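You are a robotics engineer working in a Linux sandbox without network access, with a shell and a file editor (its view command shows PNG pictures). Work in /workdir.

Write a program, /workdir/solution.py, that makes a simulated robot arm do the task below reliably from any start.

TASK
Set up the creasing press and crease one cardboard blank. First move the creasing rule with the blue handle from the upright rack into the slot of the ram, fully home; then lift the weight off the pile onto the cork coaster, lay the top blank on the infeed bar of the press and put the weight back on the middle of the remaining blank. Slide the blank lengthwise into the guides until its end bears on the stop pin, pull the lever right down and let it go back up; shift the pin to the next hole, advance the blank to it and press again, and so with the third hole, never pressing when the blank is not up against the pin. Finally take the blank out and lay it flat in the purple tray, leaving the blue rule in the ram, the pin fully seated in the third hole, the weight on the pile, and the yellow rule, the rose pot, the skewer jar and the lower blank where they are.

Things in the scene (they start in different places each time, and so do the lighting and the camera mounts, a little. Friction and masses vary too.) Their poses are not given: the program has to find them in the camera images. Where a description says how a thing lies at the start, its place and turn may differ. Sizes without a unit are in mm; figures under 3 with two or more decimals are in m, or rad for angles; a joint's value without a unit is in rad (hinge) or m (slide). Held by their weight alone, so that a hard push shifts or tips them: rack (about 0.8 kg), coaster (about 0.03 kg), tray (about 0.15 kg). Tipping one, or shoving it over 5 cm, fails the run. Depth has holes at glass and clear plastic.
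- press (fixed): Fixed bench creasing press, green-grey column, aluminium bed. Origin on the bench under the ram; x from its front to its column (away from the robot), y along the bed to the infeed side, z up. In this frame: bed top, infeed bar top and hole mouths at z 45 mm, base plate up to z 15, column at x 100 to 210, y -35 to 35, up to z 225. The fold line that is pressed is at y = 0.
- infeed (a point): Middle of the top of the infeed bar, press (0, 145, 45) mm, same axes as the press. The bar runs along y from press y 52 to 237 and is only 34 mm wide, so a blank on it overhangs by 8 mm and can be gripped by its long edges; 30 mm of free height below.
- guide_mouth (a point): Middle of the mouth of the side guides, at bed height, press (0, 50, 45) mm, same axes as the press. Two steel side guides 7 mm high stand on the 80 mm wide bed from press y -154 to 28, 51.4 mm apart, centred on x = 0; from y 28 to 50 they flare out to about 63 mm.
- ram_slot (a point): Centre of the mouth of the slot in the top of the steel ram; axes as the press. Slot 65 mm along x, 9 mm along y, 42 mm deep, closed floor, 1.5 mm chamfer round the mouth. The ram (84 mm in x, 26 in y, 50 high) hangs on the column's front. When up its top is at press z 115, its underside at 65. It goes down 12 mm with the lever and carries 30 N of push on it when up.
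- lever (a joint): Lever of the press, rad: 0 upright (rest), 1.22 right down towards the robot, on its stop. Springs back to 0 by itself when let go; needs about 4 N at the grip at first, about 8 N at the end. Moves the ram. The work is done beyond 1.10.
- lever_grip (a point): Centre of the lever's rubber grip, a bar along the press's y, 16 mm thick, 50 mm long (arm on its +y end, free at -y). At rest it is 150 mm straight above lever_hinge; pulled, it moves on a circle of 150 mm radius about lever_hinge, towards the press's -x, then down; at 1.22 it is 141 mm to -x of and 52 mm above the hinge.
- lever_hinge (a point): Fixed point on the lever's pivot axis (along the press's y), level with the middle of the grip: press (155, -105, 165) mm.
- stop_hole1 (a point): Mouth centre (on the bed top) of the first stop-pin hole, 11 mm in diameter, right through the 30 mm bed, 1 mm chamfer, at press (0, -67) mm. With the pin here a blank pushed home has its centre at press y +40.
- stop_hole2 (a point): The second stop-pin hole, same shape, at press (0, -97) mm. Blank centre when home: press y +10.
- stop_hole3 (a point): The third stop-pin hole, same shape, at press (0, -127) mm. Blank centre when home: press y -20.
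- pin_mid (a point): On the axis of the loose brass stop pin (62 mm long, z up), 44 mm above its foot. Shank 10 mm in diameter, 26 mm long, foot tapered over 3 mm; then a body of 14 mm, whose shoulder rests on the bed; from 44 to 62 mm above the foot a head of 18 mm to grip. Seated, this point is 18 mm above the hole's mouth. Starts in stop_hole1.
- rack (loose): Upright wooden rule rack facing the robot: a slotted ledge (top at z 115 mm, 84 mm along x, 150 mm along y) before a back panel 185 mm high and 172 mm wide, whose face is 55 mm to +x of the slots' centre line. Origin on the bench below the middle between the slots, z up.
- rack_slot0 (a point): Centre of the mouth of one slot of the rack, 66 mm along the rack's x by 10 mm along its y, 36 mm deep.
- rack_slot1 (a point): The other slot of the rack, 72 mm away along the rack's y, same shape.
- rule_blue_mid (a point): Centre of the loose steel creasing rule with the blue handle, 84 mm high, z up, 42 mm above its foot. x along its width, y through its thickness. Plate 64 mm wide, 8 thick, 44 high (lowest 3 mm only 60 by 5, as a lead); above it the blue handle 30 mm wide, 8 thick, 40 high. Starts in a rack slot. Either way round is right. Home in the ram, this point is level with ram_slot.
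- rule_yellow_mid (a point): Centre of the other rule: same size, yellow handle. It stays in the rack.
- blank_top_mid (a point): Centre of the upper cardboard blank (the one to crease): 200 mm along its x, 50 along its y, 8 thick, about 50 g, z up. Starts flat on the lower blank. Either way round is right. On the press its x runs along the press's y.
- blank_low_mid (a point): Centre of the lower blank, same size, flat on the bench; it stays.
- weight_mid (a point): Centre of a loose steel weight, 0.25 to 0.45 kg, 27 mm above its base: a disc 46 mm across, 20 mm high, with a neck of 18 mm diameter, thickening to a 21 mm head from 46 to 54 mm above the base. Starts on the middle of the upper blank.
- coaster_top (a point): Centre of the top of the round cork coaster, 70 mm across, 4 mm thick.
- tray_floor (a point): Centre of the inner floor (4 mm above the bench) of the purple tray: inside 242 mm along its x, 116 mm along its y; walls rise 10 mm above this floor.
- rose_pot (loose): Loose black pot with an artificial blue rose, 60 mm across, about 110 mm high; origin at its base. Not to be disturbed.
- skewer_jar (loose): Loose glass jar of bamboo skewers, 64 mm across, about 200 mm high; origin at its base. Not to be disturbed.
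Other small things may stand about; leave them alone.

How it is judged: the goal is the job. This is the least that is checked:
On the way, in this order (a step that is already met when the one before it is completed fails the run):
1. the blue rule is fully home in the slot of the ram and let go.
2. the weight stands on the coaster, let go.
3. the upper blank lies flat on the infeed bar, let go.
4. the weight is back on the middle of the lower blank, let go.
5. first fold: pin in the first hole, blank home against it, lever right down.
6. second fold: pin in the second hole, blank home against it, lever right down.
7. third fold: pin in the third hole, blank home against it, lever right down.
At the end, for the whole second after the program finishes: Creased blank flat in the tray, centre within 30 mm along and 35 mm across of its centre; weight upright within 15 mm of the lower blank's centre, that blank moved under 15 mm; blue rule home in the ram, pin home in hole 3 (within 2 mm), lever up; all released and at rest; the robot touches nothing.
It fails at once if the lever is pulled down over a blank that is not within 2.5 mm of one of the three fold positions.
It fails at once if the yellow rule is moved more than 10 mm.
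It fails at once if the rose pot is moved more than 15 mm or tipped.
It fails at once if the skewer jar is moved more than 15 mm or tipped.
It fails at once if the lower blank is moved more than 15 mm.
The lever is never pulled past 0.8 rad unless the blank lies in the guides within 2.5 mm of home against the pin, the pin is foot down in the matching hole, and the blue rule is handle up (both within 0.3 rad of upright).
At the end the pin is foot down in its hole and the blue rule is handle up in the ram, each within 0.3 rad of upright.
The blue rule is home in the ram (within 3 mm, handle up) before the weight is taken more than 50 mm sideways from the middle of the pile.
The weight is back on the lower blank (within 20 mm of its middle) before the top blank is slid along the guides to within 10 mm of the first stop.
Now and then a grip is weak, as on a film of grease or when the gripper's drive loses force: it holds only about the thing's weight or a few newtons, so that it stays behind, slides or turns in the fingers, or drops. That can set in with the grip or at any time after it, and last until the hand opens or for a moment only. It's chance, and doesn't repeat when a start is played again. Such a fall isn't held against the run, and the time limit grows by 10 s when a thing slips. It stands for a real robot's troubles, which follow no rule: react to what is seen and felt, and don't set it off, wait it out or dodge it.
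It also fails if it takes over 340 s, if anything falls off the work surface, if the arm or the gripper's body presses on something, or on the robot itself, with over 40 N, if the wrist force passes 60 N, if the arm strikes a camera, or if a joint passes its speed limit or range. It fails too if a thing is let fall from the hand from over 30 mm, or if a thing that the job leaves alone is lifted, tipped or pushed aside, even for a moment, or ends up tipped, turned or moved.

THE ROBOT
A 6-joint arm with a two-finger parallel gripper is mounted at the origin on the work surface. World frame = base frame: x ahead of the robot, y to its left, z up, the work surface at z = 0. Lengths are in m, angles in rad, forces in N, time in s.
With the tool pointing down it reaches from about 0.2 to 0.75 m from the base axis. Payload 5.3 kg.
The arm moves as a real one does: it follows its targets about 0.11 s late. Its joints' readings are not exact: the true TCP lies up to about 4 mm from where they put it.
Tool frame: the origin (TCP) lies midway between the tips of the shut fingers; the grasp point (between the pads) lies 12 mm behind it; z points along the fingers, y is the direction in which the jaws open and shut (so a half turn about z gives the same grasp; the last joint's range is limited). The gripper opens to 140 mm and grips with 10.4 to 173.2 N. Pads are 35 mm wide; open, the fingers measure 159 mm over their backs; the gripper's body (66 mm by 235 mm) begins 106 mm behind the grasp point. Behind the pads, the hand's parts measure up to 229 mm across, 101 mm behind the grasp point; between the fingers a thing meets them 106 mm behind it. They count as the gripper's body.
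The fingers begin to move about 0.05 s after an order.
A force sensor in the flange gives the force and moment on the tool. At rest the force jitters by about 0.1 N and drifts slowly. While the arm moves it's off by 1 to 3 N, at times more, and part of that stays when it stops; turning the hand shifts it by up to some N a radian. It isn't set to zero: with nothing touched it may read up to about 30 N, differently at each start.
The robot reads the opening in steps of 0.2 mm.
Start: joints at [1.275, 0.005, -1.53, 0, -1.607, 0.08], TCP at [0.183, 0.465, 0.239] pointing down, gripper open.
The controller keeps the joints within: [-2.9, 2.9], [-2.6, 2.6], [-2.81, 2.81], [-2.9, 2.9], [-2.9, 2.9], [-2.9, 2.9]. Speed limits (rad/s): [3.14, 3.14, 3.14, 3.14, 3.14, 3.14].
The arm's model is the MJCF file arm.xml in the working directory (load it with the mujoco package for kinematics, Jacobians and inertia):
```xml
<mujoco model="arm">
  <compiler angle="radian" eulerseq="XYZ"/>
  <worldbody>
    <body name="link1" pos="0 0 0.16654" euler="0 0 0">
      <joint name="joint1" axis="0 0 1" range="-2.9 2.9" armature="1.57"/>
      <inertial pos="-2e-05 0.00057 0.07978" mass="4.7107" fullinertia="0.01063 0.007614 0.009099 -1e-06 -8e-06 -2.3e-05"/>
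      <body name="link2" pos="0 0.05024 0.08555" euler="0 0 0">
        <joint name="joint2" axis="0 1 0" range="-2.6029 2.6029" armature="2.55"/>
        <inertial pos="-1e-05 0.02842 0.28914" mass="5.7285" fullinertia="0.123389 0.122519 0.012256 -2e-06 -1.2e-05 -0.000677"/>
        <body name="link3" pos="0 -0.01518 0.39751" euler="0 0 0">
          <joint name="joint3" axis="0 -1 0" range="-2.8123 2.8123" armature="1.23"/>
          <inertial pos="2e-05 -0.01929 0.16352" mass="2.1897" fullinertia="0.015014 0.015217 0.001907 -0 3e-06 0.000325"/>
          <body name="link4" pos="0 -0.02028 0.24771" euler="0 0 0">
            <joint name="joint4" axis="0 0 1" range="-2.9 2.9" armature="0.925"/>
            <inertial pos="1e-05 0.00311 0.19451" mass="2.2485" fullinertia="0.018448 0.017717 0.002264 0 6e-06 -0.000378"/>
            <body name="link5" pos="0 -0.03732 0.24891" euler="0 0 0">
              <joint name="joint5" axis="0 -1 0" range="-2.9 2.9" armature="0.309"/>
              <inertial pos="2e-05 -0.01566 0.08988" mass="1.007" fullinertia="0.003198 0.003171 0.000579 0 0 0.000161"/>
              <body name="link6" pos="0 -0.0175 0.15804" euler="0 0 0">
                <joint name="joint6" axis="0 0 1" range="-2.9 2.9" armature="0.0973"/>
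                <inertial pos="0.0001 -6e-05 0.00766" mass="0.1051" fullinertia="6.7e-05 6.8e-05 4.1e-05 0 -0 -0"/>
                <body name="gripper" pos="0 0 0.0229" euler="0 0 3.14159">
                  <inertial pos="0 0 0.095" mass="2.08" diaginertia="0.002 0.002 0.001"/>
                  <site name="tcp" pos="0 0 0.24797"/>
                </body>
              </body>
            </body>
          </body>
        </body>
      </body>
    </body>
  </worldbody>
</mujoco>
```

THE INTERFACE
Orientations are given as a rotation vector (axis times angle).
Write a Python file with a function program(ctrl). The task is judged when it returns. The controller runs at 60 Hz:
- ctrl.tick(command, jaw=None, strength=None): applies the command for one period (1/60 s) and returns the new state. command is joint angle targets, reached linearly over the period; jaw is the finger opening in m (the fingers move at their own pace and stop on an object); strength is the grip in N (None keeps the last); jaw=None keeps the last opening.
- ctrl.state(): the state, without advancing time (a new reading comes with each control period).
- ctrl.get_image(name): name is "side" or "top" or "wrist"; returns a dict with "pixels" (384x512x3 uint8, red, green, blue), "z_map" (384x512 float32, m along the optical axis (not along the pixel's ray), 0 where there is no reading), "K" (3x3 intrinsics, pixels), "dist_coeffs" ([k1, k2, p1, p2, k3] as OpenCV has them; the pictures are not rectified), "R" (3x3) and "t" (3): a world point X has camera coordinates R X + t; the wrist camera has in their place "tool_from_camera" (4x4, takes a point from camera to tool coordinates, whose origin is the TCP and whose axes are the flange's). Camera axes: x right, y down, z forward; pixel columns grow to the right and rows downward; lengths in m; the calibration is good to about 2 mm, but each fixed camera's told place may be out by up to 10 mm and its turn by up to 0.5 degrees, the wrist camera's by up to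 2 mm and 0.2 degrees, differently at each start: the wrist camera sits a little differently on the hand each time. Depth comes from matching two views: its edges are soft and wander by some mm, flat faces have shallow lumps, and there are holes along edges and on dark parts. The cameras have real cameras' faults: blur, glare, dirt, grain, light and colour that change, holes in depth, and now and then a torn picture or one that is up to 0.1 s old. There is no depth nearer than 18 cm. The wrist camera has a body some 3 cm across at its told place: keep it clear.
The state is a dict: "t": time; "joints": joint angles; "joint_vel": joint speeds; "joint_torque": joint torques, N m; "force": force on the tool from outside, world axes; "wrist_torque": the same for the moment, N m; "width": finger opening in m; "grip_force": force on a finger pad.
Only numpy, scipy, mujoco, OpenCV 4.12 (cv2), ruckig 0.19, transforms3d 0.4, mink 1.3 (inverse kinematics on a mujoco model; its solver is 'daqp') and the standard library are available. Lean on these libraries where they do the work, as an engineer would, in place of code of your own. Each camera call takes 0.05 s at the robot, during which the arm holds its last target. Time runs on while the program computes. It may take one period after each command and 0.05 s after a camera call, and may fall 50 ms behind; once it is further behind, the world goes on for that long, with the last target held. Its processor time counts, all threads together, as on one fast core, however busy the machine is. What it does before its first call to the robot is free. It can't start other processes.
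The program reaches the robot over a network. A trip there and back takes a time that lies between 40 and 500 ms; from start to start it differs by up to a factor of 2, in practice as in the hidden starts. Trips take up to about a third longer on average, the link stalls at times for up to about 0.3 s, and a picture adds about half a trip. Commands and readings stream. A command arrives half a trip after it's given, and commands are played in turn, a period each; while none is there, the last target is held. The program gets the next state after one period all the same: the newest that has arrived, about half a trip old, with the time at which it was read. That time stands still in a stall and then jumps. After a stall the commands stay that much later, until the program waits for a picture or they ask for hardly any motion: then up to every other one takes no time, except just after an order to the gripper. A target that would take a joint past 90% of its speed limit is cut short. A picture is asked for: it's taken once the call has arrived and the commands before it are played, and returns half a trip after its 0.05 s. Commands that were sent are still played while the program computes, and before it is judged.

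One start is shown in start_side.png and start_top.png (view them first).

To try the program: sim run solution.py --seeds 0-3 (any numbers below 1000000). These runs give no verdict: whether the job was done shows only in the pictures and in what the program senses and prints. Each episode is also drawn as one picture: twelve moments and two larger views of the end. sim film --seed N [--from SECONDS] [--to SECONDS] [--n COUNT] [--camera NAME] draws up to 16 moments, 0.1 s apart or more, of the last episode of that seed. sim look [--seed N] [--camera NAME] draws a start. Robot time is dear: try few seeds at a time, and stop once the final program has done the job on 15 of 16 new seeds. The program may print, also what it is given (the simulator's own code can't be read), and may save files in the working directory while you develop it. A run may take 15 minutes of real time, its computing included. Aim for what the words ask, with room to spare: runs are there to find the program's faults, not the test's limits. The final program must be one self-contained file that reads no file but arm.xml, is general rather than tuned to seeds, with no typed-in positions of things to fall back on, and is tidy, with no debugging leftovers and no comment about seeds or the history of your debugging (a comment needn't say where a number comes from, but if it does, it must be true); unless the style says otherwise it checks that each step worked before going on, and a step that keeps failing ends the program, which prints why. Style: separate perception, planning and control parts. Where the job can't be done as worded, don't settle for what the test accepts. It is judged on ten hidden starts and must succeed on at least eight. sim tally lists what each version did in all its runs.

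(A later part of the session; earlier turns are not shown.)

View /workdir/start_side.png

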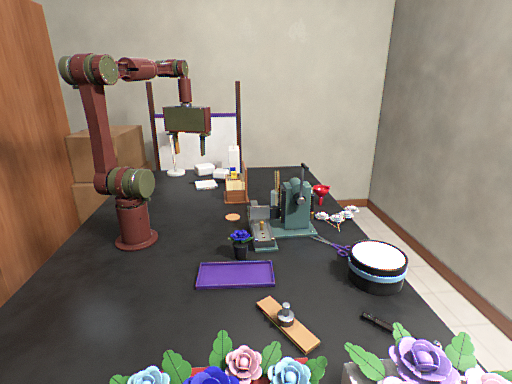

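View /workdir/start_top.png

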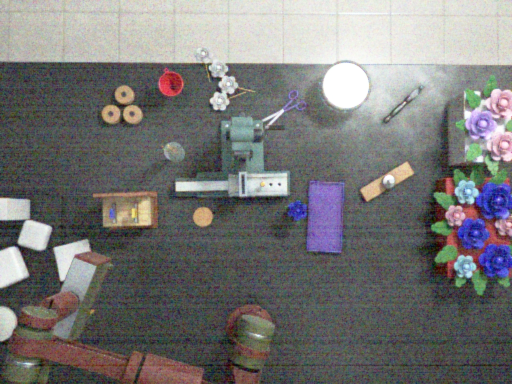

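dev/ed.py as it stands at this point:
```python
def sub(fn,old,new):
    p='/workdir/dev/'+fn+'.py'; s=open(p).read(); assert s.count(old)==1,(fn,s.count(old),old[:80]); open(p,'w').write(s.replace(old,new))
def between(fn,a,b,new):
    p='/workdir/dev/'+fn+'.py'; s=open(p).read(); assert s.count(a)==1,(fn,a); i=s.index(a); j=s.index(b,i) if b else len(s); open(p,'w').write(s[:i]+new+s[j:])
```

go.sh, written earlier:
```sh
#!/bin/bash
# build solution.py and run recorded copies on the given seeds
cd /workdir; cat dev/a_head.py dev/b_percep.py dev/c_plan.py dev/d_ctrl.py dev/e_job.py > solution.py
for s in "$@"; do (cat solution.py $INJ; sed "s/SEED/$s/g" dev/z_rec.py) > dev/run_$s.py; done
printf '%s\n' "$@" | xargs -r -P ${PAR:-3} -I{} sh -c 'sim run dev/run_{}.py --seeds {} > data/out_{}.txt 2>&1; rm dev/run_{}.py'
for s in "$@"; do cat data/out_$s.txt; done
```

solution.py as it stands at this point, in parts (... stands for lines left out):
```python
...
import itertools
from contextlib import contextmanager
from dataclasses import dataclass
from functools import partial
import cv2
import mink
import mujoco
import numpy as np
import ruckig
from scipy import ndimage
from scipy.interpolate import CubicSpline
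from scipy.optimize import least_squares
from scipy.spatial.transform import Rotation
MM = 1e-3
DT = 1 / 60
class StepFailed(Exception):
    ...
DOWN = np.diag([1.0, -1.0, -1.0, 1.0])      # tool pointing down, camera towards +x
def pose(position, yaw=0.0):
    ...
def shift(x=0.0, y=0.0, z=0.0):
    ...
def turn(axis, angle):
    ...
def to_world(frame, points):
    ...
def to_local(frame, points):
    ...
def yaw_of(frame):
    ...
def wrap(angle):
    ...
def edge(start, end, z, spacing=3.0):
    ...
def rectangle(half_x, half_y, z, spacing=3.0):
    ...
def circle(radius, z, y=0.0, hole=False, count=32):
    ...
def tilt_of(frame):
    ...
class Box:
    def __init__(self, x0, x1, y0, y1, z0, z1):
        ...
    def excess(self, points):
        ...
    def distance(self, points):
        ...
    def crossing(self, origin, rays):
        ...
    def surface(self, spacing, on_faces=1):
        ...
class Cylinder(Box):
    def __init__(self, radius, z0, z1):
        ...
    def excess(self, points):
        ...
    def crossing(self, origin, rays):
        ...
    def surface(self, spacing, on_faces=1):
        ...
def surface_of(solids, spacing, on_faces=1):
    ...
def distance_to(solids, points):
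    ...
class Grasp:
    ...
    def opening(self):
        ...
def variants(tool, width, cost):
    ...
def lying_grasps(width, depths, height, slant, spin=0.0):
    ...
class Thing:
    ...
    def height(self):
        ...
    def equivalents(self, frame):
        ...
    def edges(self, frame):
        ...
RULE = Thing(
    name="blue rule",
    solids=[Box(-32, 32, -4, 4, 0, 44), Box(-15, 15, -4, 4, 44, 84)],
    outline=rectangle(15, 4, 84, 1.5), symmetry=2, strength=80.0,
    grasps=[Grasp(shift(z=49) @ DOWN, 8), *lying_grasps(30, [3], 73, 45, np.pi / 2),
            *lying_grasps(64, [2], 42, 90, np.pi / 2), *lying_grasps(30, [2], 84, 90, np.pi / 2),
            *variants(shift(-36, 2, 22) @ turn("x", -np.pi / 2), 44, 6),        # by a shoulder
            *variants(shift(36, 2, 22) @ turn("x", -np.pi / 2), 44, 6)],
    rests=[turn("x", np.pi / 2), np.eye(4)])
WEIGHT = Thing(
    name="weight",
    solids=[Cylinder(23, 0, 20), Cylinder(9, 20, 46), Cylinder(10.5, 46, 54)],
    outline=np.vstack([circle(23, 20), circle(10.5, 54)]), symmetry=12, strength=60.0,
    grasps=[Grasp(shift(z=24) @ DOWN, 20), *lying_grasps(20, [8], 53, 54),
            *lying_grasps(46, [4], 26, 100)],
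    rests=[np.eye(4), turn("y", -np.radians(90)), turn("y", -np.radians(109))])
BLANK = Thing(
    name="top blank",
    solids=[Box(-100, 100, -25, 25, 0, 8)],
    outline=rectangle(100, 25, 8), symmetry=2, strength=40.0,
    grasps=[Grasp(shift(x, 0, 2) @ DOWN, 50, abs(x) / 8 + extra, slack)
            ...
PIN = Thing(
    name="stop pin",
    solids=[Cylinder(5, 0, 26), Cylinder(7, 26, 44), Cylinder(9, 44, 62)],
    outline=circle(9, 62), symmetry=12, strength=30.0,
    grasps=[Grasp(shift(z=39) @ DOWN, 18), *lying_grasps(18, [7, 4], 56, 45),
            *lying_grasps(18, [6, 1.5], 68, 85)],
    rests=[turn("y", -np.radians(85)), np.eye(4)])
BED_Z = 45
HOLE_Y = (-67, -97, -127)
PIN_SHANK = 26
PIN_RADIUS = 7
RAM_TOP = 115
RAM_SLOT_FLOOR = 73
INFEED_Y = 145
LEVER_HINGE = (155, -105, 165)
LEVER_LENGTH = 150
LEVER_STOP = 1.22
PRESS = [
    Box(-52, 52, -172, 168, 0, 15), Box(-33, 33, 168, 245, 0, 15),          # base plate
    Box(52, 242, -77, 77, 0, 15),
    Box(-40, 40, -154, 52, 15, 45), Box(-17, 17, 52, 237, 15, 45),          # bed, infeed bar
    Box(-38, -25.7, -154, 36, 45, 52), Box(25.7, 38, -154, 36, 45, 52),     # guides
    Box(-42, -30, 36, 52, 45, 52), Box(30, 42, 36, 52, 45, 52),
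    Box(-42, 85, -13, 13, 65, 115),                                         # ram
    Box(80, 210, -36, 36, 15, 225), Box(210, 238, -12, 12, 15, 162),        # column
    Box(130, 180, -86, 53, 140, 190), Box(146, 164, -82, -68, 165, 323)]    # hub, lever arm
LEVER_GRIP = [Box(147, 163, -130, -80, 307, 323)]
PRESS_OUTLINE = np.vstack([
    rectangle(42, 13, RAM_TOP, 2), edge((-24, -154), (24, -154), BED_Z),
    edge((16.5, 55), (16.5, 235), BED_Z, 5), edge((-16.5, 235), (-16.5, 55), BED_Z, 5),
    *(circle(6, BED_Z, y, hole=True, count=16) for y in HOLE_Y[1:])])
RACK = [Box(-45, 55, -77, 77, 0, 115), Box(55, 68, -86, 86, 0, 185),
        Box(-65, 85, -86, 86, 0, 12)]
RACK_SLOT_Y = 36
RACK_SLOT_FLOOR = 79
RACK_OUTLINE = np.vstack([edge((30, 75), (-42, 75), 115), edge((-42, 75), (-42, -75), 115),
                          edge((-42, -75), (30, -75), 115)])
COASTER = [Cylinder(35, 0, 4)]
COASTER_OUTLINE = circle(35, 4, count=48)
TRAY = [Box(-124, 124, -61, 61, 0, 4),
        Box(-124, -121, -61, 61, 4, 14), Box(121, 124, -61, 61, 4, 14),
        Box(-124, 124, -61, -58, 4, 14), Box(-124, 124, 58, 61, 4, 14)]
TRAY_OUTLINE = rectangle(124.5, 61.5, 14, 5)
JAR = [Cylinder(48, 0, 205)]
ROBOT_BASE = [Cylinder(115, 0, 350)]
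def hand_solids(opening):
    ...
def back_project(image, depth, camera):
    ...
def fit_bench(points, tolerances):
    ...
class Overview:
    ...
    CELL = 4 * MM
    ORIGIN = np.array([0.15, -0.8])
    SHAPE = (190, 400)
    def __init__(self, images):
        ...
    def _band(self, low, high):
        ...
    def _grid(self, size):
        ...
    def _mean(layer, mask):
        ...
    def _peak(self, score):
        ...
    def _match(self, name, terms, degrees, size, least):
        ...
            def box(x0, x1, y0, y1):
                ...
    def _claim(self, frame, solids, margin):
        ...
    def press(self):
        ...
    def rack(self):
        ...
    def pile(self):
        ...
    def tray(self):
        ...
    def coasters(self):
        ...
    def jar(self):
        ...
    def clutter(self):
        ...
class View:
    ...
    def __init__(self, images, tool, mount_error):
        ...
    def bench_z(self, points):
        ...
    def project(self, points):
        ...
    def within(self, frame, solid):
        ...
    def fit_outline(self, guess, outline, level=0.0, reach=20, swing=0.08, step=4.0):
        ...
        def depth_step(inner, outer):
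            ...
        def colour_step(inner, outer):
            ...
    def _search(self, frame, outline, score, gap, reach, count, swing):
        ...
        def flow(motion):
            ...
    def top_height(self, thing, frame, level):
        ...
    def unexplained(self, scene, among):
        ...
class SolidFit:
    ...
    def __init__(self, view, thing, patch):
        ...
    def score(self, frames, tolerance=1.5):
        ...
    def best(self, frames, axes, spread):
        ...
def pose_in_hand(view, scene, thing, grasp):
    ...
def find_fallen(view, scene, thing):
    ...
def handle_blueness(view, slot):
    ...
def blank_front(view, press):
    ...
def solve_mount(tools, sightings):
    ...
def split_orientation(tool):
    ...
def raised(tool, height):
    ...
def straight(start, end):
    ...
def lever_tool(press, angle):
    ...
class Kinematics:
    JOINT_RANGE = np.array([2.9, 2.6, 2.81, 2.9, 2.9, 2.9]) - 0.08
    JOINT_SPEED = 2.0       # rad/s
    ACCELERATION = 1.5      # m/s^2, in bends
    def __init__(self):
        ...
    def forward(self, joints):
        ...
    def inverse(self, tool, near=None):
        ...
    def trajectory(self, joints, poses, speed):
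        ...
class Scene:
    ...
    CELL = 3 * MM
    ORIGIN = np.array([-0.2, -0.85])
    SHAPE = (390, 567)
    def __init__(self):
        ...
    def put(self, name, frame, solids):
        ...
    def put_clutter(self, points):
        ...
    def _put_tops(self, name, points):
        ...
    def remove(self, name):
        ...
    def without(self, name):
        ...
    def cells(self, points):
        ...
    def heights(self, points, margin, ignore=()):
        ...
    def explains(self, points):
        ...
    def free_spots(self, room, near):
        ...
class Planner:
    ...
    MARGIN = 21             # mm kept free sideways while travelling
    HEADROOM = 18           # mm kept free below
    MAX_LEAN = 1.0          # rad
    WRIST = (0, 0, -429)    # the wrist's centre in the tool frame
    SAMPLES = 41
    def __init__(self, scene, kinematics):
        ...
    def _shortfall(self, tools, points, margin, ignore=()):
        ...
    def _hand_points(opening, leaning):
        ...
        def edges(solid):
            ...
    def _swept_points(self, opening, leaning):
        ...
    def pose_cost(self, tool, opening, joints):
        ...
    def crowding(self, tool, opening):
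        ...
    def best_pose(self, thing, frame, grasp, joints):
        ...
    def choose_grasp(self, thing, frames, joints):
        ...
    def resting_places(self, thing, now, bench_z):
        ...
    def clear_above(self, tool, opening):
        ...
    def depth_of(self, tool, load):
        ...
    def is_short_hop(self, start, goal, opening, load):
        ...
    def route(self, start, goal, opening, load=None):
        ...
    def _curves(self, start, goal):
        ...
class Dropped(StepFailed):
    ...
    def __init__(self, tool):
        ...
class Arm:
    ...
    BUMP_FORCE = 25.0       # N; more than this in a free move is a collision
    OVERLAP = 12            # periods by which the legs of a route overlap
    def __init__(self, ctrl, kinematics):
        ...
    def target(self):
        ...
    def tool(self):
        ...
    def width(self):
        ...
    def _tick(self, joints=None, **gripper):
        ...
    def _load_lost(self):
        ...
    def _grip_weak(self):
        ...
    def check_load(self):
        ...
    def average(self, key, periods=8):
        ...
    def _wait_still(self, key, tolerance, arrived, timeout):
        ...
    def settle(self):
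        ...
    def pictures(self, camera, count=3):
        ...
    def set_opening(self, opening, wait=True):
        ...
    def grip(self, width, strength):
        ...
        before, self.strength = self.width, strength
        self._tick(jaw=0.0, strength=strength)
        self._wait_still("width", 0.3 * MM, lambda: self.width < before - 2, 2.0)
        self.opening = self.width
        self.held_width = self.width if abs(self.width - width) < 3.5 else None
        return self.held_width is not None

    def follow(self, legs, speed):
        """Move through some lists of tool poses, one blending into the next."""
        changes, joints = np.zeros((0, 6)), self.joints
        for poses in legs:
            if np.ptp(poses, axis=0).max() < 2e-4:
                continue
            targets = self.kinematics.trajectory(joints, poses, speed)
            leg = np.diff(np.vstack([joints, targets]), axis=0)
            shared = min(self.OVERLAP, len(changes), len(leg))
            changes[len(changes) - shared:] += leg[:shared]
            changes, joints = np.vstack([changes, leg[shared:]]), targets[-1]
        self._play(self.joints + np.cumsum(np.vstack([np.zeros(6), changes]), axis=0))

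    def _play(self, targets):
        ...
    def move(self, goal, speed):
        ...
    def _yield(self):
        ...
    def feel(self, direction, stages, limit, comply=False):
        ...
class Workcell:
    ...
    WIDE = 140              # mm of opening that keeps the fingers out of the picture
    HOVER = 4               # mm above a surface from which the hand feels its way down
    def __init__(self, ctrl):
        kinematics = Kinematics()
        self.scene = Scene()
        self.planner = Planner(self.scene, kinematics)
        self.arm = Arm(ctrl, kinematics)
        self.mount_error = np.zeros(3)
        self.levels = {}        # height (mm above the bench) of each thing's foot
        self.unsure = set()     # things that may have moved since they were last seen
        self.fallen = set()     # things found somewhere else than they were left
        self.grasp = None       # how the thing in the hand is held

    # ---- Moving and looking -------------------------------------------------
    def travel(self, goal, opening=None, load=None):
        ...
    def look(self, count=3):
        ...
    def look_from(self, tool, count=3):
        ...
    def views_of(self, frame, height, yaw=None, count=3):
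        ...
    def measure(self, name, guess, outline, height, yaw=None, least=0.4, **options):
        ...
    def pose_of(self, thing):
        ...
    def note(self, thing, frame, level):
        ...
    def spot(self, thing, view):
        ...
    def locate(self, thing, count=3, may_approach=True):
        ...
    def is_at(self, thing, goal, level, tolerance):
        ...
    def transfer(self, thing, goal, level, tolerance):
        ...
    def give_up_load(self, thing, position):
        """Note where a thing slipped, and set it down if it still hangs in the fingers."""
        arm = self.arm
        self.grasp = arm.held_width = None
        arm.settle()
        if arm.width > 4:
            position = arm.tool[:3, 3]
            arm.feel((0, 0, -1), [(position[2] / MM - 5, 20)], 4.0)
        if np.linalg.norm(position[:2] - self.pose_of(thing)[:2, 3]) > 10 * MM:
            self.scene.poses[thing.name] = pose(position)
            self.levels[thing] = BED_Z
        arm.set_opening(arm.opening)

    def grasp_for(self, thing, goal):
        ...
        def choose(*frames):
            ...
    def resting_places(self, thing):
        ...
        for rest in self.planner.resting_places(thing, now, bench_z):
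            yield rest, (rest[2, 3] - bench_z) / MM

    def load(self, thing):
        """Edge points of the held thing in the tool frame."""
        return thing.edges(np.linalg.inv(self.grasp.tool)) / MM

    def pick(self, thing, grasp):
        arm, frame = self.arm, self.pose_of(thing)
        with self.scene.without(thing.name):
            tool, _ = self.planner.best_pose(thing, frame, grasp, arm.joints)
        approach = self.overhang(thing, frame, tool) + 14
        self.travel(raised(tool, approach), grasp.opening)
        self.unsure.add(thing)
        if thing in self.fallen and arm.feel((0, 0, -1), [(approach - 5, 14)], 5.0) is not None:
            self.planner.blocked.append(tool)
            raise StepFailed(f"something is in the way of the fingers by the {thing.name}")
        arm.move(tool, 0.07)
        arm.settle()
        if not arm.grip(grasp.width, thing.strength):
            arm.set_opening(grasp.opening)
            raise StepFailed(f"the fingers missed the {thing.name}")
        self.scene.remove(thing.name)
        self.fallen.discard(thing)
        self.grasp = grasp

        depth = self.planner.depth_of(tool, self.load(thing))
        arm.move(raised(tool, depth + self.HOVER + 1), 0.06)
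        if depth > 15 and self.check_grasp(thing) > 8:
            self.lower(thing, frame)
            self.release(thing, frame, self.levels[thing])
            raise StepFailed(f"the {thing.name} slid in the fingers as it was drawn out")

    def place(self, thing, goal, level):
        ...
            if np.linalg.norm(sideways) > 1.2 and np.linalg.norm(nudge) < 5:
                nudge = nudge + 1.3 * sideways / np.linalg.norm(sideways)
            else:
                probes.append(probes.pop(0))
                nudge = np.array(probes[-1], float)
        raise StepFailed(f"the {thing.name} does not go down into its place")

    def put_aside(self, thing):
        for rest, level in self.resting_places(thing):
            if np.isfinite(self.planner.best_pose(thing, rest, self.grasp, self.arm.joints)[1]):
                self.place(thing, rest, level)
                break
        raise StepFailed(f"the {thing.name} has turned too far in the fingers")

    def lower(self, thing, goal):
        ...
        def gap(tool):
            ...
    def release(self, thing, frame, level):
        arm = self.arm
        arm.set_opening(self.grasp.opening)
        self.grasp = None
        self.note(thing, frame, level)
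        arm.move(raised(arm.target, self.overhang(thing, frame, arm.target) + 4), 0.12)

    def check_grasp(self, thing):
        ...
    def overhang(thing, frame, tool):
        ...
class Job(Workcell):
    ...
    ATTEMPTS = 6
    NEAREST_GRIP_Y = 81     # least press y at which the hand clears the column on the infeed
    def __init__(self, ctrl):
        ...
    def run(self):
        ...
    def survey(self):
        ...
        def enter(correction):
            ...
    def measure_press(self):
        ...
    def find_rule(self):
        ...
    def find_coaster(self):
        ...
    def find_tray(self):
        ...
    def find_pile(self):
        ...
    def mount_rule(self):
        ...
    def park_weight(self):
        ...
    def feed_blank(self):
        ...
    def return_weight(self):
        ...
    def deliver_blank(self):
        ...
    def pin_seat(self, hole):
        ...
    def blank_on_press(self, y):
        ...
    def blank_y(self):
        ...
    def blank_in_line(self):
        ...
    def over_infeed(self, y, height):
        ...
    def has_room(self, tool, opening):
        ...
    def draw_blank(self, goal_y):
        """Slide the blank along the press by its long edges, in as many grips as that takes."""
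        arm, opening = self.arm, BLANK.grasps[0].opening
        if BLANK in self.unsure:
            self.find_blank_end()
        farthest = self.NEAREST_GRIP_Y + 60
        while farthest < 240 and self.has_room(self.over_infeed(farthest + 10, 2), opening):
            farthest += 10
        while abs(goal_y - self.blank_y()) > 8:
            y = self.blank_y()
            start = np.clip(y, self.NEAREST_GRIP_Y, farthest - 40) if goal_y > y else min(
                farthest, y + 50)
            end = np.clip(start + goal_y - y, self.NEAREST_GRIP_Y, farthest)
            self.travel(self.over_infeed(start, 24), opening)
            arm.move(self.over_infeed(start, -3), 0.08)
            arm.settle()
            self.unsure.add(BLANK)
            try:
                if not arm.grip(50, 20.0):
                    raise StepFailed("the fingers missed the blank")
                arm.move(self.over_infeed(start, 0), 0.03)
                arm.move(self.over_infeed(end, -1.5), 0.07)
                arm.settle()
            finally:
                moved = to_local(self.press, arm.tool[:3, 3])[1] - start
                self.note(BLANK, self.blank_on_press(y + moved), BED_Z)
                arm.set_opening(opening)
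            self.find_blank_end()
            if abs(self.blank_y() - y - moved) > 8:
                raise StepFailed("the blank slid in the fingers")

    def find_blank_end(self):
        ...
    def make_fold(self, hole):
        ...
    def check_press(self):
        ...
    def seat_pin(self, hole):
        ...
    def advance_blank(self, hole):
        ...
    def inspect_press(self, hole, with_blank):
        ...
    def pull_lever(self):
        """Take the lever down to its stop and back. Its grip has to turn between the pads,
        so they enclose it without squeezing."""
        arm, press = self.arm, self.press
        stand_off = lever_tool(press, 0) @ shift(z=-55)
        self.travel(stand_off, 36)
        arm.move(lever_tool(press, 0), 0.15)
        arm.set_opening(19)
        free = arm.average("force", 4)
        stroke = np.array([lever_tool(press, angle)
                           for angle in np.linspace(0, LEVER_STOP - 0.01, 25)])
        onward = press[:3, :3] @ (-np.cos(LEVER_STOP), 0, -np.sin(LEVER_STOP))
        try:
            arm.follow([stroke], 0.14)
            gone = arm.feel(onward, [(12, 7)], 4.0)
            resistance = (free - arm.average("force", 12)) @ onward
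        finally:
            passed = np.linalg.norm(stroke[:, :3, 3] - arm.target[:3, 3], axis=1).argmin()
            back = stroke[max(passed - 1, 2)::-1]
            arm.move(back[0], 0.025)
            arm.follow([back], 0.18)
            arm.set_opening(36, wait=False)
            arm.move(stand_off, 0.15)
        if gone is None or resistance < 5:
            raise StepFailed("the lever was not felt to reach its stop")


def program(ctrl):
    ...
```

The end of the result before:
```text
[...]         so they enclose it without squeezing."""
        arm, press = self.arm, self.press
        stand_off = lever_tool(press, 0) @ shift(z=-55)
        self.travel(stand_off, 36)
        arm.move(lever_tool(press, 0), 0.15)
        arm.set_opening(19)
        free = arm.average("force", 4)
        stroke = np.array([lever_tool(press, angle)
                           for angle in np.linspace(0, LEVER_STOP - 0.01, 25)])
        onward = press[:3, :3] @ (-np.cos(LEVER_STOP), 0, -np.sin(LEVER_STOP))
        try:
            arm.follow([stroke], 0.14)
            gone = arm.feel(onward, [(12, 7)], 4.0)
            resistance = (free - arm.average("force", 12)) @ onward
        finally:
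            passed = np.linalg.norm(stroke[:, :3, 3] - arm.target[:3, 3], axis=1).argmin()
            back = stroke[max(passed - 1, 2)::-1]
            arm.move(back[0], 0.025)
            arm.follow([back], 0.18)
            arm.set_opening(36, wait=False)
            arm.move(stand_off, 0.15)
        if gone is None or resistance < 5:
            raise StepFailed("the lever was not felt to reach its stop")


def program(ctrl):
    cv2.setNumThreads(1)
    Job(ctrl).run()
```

```bash
cd /workdir; cat > dev/e7.py <<'E'
from ed import *
sub('d_ctrl','''    def follow(''','''    def still_pinching(self):
        """After a slip: whether the jaws have come to rest on some part of the load."""
        self.held_width = None
        self._wait_still("width", 0.5 * MM, lambda: True, 1.0)
        return self.width > 4

    def follow(''')
sub('e_job','''        self.grasp = arm.held_width = None
        arm.settle()
        if arm.width > 4:
''','''        self.grasp = None
        if arm.still_pinching():
''')
sub('e_job','''            start = np.clip(y, self.NEAREST_GRIP_Y, farthest - 40) if goal_y > y else min(
                farthest, y + 50)
''','''            if goal_y > y:
                start = np.clip(y, self.NEAREST_GRIP_Y, farthest - 40)
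            else:
                start = min(y + 50, farthest)
''')
sub('e_job','''        """Take the lever down to its stop and back. Its grip has to turn between the pads,
        so they enclose it without squeezing."""''','''        """Take the lever down to its stop and let it come back up.

        Its grip has to turn between the pads, so they enclose it without squeezing.
        """''')
sub('e_job','''    def pick(self, thing, grasp):
''','''    def pick(self, thing, grasp):
        """Grip a thing and lift it just clear of what it stands on or in."""
''')
sub('e_job','''    def put_aside(self, thing):
''','''    def put_aside(self, thing):
        """Set down a thing that can no longer be placed the way it is held."""
''')
E
python dev/e7.py; dev/go.sh; awk 'length>100{print FILENAME": "FNR}' solution.py; sed -n '1,/^# Control/p' solution.py | sed -n '195,290p'; md5sum solution.py
cat > dev/final.sh <<'E'
#!/bin/bash
cd /workdir; printf '%s\n' "$@" | xargs -P 4 -I{} sh -c 'sim run solution.py --seeds {} > data/fin_{}.txt 2>&1'; for s in "$@"; do grep -v '^1 run' data/fin_$s.txt; done
E
chmod +x dev/final.sh; time dev/final.sh 100 101 102 103 104 105 106 107
```

```text
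    symmetry: int           # number of turns about z that are tried as equivalent
    strength: float         # N
    grasps: list
    rests: list             # orientations in which it stays put on the bench

    @property
    def height(self):
        return self.solids[-1].high[2]

    def equivalents(self, frame):
        return [frame @ turn("z", 2 * np.pi * i / self.symmetry) for i in range(self.symmetry)]

    def edges(self, frame):
        return to_world(frame, surface_of(self.solids, 10, on_faces=2))


RULE = Thing(
    name="blue rule",
    solids=[Box(-32, 32, -4, 4, 0, 44), Box(-15, 15, -4, 4, 44, 84)],
    outline=rectangle(15, 4, 84, 1.5), symmetry=2, strength=80.0,
    grasps=[Grasp(shift(z=49) @ DOWN, 8), *lying_grasps(30, [3], 73, 45, np.pi / 2),
            *lying_grasps(64, [2], 42, 90, np.pi / 2), *lying_grasps(30, [2], 84, 90, np.pi / 2),
            *variants(shift(-36, 2, 22) @ turn("x", -np.pi / 2), 44, 6),        # by a shoulder
            *variants(shift(36, 2, 22) @ turn("x", -np.pi / 2), 44, 6)],
    rests=[turn("x", np.pi / 2), np.eye(4)])
WEIGHT = Thing(
    name="weight",
    solids=[Cylinder(23, 0, 20), Cylinder(9, 20, 46), Cylinder(10.5, 46, 54)],
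    outline=np.vstack([circle(23, 20), circle(10.5, 54)]), symmetry=12, strength=60.0,
    grasps=[Grasp(shift(z=24) @ DOWN, 20), *lying_grasps(20, [8], 53, 54),
            *lying_grasps(46, [4], 26, 100)],
    rests=[np.eye(4), turn("y", -np.radians(90)), turn("y", -np.radians(109))])
BLANK = Thing(
    name="top blank",
    solids=[Box(-100, 100, -25, 25, 0, 8)],
    outline=rectangle(100, 25, 8), symmetry=2, strength=40.0,
    grasps=[Grasp(shift(x, 0, 2) @ DOWN, 50, abs(x) / 8 + extra, slack)
            for x in range(-90, 91, 15) for extra, slack in ((0, 13), (5, 5))],
    rests=[np.eye(4)])
PIN = Thing(
    name="stop pin",
    solids=[Cylinder(5, 0, 26), Cylinder(7, 26, 44), Cylinder(9, 44, 62)],
    outline=circle(9, 62), symmetry=12, strength=30.0,
    grasps=[Grasp(shift(z=39) @ DOWN, 18), *lying_grasps(18, [7, 4], 56, 45),
            *lying_grasps(18, [6, 1.5], 68, 85)],
    rests=[turn("y", -np.radians(85)), np.eye(4)])

BED_Z = 45
HOLE_Y = (-67, -97, -127)
PIN_SHANK = 26
PIN_RADIUS = 7
RAM_TOP = 115
RAM_SLOT_FLOOR = 73
INFEED_Y = 145
LEVER_HINGE = (155, -105, 165)
LEVER_LENGTH = 150
LEVER_STOP = 1.22
PRESS = [
    Box(-52, 52, -172, 168, 0, 15), Box(-33, 33, 168, 245, 0, 15),          # base plate
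    Box(52, 242, -77, 77, 0, 15),
    Box(-40, 40, -154, 52, 15, 45), Box(-17, 17, 52, 237, 15, 45),          # bed, infeed bar
    Box(-38, -25.7, -154, 36, 45, 52), Box(25.7, 38, -154, 36, 45, 52),     # guides
    Box(-42, -30, 36, 52, 45, 52), Box(30, 42, 36, 52, 45, 52),
    Box(-42, 85, -13, 13, 65, 115),                                         # ram
    Box(80, 210, -36, 36, 15, 225), Box(210, 238, -12, 12, 15, 162),        # column
    Box(130, 180, -86, 53, 140, 190), Box(146, 164, -82, -68, 165, 323)]    # hub, lever arm
LEVER_GRIP = [Box(147, 163, -130, -80, 307, 323)]
PRESS_OUTLINE = np.vstack([
    rectangle(42, 13, RAM_TOP, 2), edge((-24, -154), (24, -154), BED_Z),
    edge((16.5, 55), (16.5, 235), BED_Z, 5), edge((-16.5, 235), (-16.5, 55), BED_Z, 5),
    *(circle(6, BED_Z, y, hole=True, count=16) for y in HOLE_Y[1:])])

RACK = [Box(-45, 55, -77, 77, 0, 115), Box(55, 68, -86, 86, 0, 185),
        Box(-65, 85, -86, 86, 0, 12)]
RACK_SLOT_Y = 36
RACK_SLOT_FLOOR = 79
RACK_OUTLINE = np.vstack([edge((30, 75), (-42, 75), 115), edge((-42, 75), (-42, -75), 115),
                          edge((-42, -75), (30, -75), 115)])
COASTER = [Cylinder(35, 0, 4)]
COASTER_OUTLINE = circle(35, 4, count=48)
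TRAY = [Box(-124, 124, -61, 61, 0, 4),
        Box(-124, -121, -61, 61, 4, 14), Box(121, 124, -61, 61, 4, 14),
        Box(-124, 124, -61, -58, 4, 14), Box(-124, 124, 58, 61, 4, 14)]
TRAY_OUTLINE = rectangle(124.5, 61.5, 14, 5)
JAR = [Cylinder(48, 0, 205)]
ROBOT_BASE = [Cylinder(115, 0, 350)]


def hand_solids(opening):
    """The fingers, and the rest of the hand and wrist, in the tool frame."""
    half = opening / 2
    fingers = [Box(-17.5, 17.5, half, half + 10, -70, 0),
               Box(-17.5, 17.5, -half - 10, -half, -70, 0)]
    body = [Box(-18, 18, -half - 20, half + 20, -110, -70),
            Box(-25, 25, -half - 45, half + 45, -118, -110),
            Box(-33, 33, -118, 118, -240, -118),
104fd36c55a8944bcc05910a263e25ce  solution.py
seed 100: ran (216.4 s, 4.46 s of it while the program computed)
  peaks (forces smoothed over 0.04 s; joint_speed as a share of its limit): {'wrist_N': 18.88, 'joint_speed': 0.63}
  printed:
    Job done after 215 s.
seed 100 drawn, picture: /workdir/pics/film_48_100.png
seed 101: ran (219.36 s, 4.97 s of it while the program computed)
  peaks (forces smoothed over 0.04 s; joint_speed as a share of its limit): {'wrist_N': 18.42, 'joint_speed': 0.63}
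  printed:
    Job done after 218 s.
seed 101 drawn, picture: /workdir/pics/film_49_101.png
seed 102: ran (229.6 s, 5.03 s of it while the program computed)
  peaks (forces smoothed over 0.04 s; joint_speed as a share of its limit): {'wrist_N': 19.98, 'joint_speed': 0.63}
  printed:
    Job done after 228 s.
seed 102 drawn, picture: /workdir/pics/film_46_102.png
seed 103: ran (230.27 s, 4.62 s of it while the program computed)
  peaks (forces smoothed over 0.04 s; joint_speed as a share of its limit): {'wrist_N': 22.09, 'joint_speed': 0.63}
  printed:
    Job done after 229 s.
seed 103 drawn, picture: /workdir/pics/film_47_103.png
seed 104: ran (224.31 s, 4.09 s of it while the program computed)
  peaks (forces smoothed over 0.04 s; joint_speed as a share of its limit): {'wrist_N': 19.89, 'joint_speed': 0.64}
  printed:
    Job done after 223 s.
seed 104 drawn, picture: /workdir/pics/film_50_104.png
seed 105: ran (235.67 s, 7.06 s of it while the program computed)
  peaks (forces smoothed over 0.04 s; joint_speed as a share of its limit): {'wrist_N': 19.99, 'joint_speed': 0.64}
  printed:
    218 s: could not lay the blank in the tray: the load slipped out of the fingers
    Job done after 234 s.
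seed 105 drawn, picture: /workdir/pics/film_51_105.png
seed 106: ran (230.01 s, 5.16 s of it while the program computed)
  peaks (forces smoothed over 0.04 s; joint_speed as a share of its limit): {'wrist_N': 17.45, 'joint_speed': 0.63}
  printed:
    72 s: could not lay the blank on the infeed: the load slipped out of the fingers
    Job done after 229 s.
seed 106 drawn, picture: /workdir/pics/film_52_106.png
seed 107: ran (219.05 s, 4.14 s of it while the program computed)
  peaks (forces smoothed over 0.04 s; joint_speed as a share of its limit): {'wrist_N': 19.19, 'joint_speed': 0.63}
  printed:
    205 s: could not lay the blank in the tray: the blank slid in the fingers
    Job done after 218 s.
seed 107 drawn, picture: /workdir/pics/film_53_107.png

real	15m27.156s
user	0m0.393s
sys	0m0.132s
```

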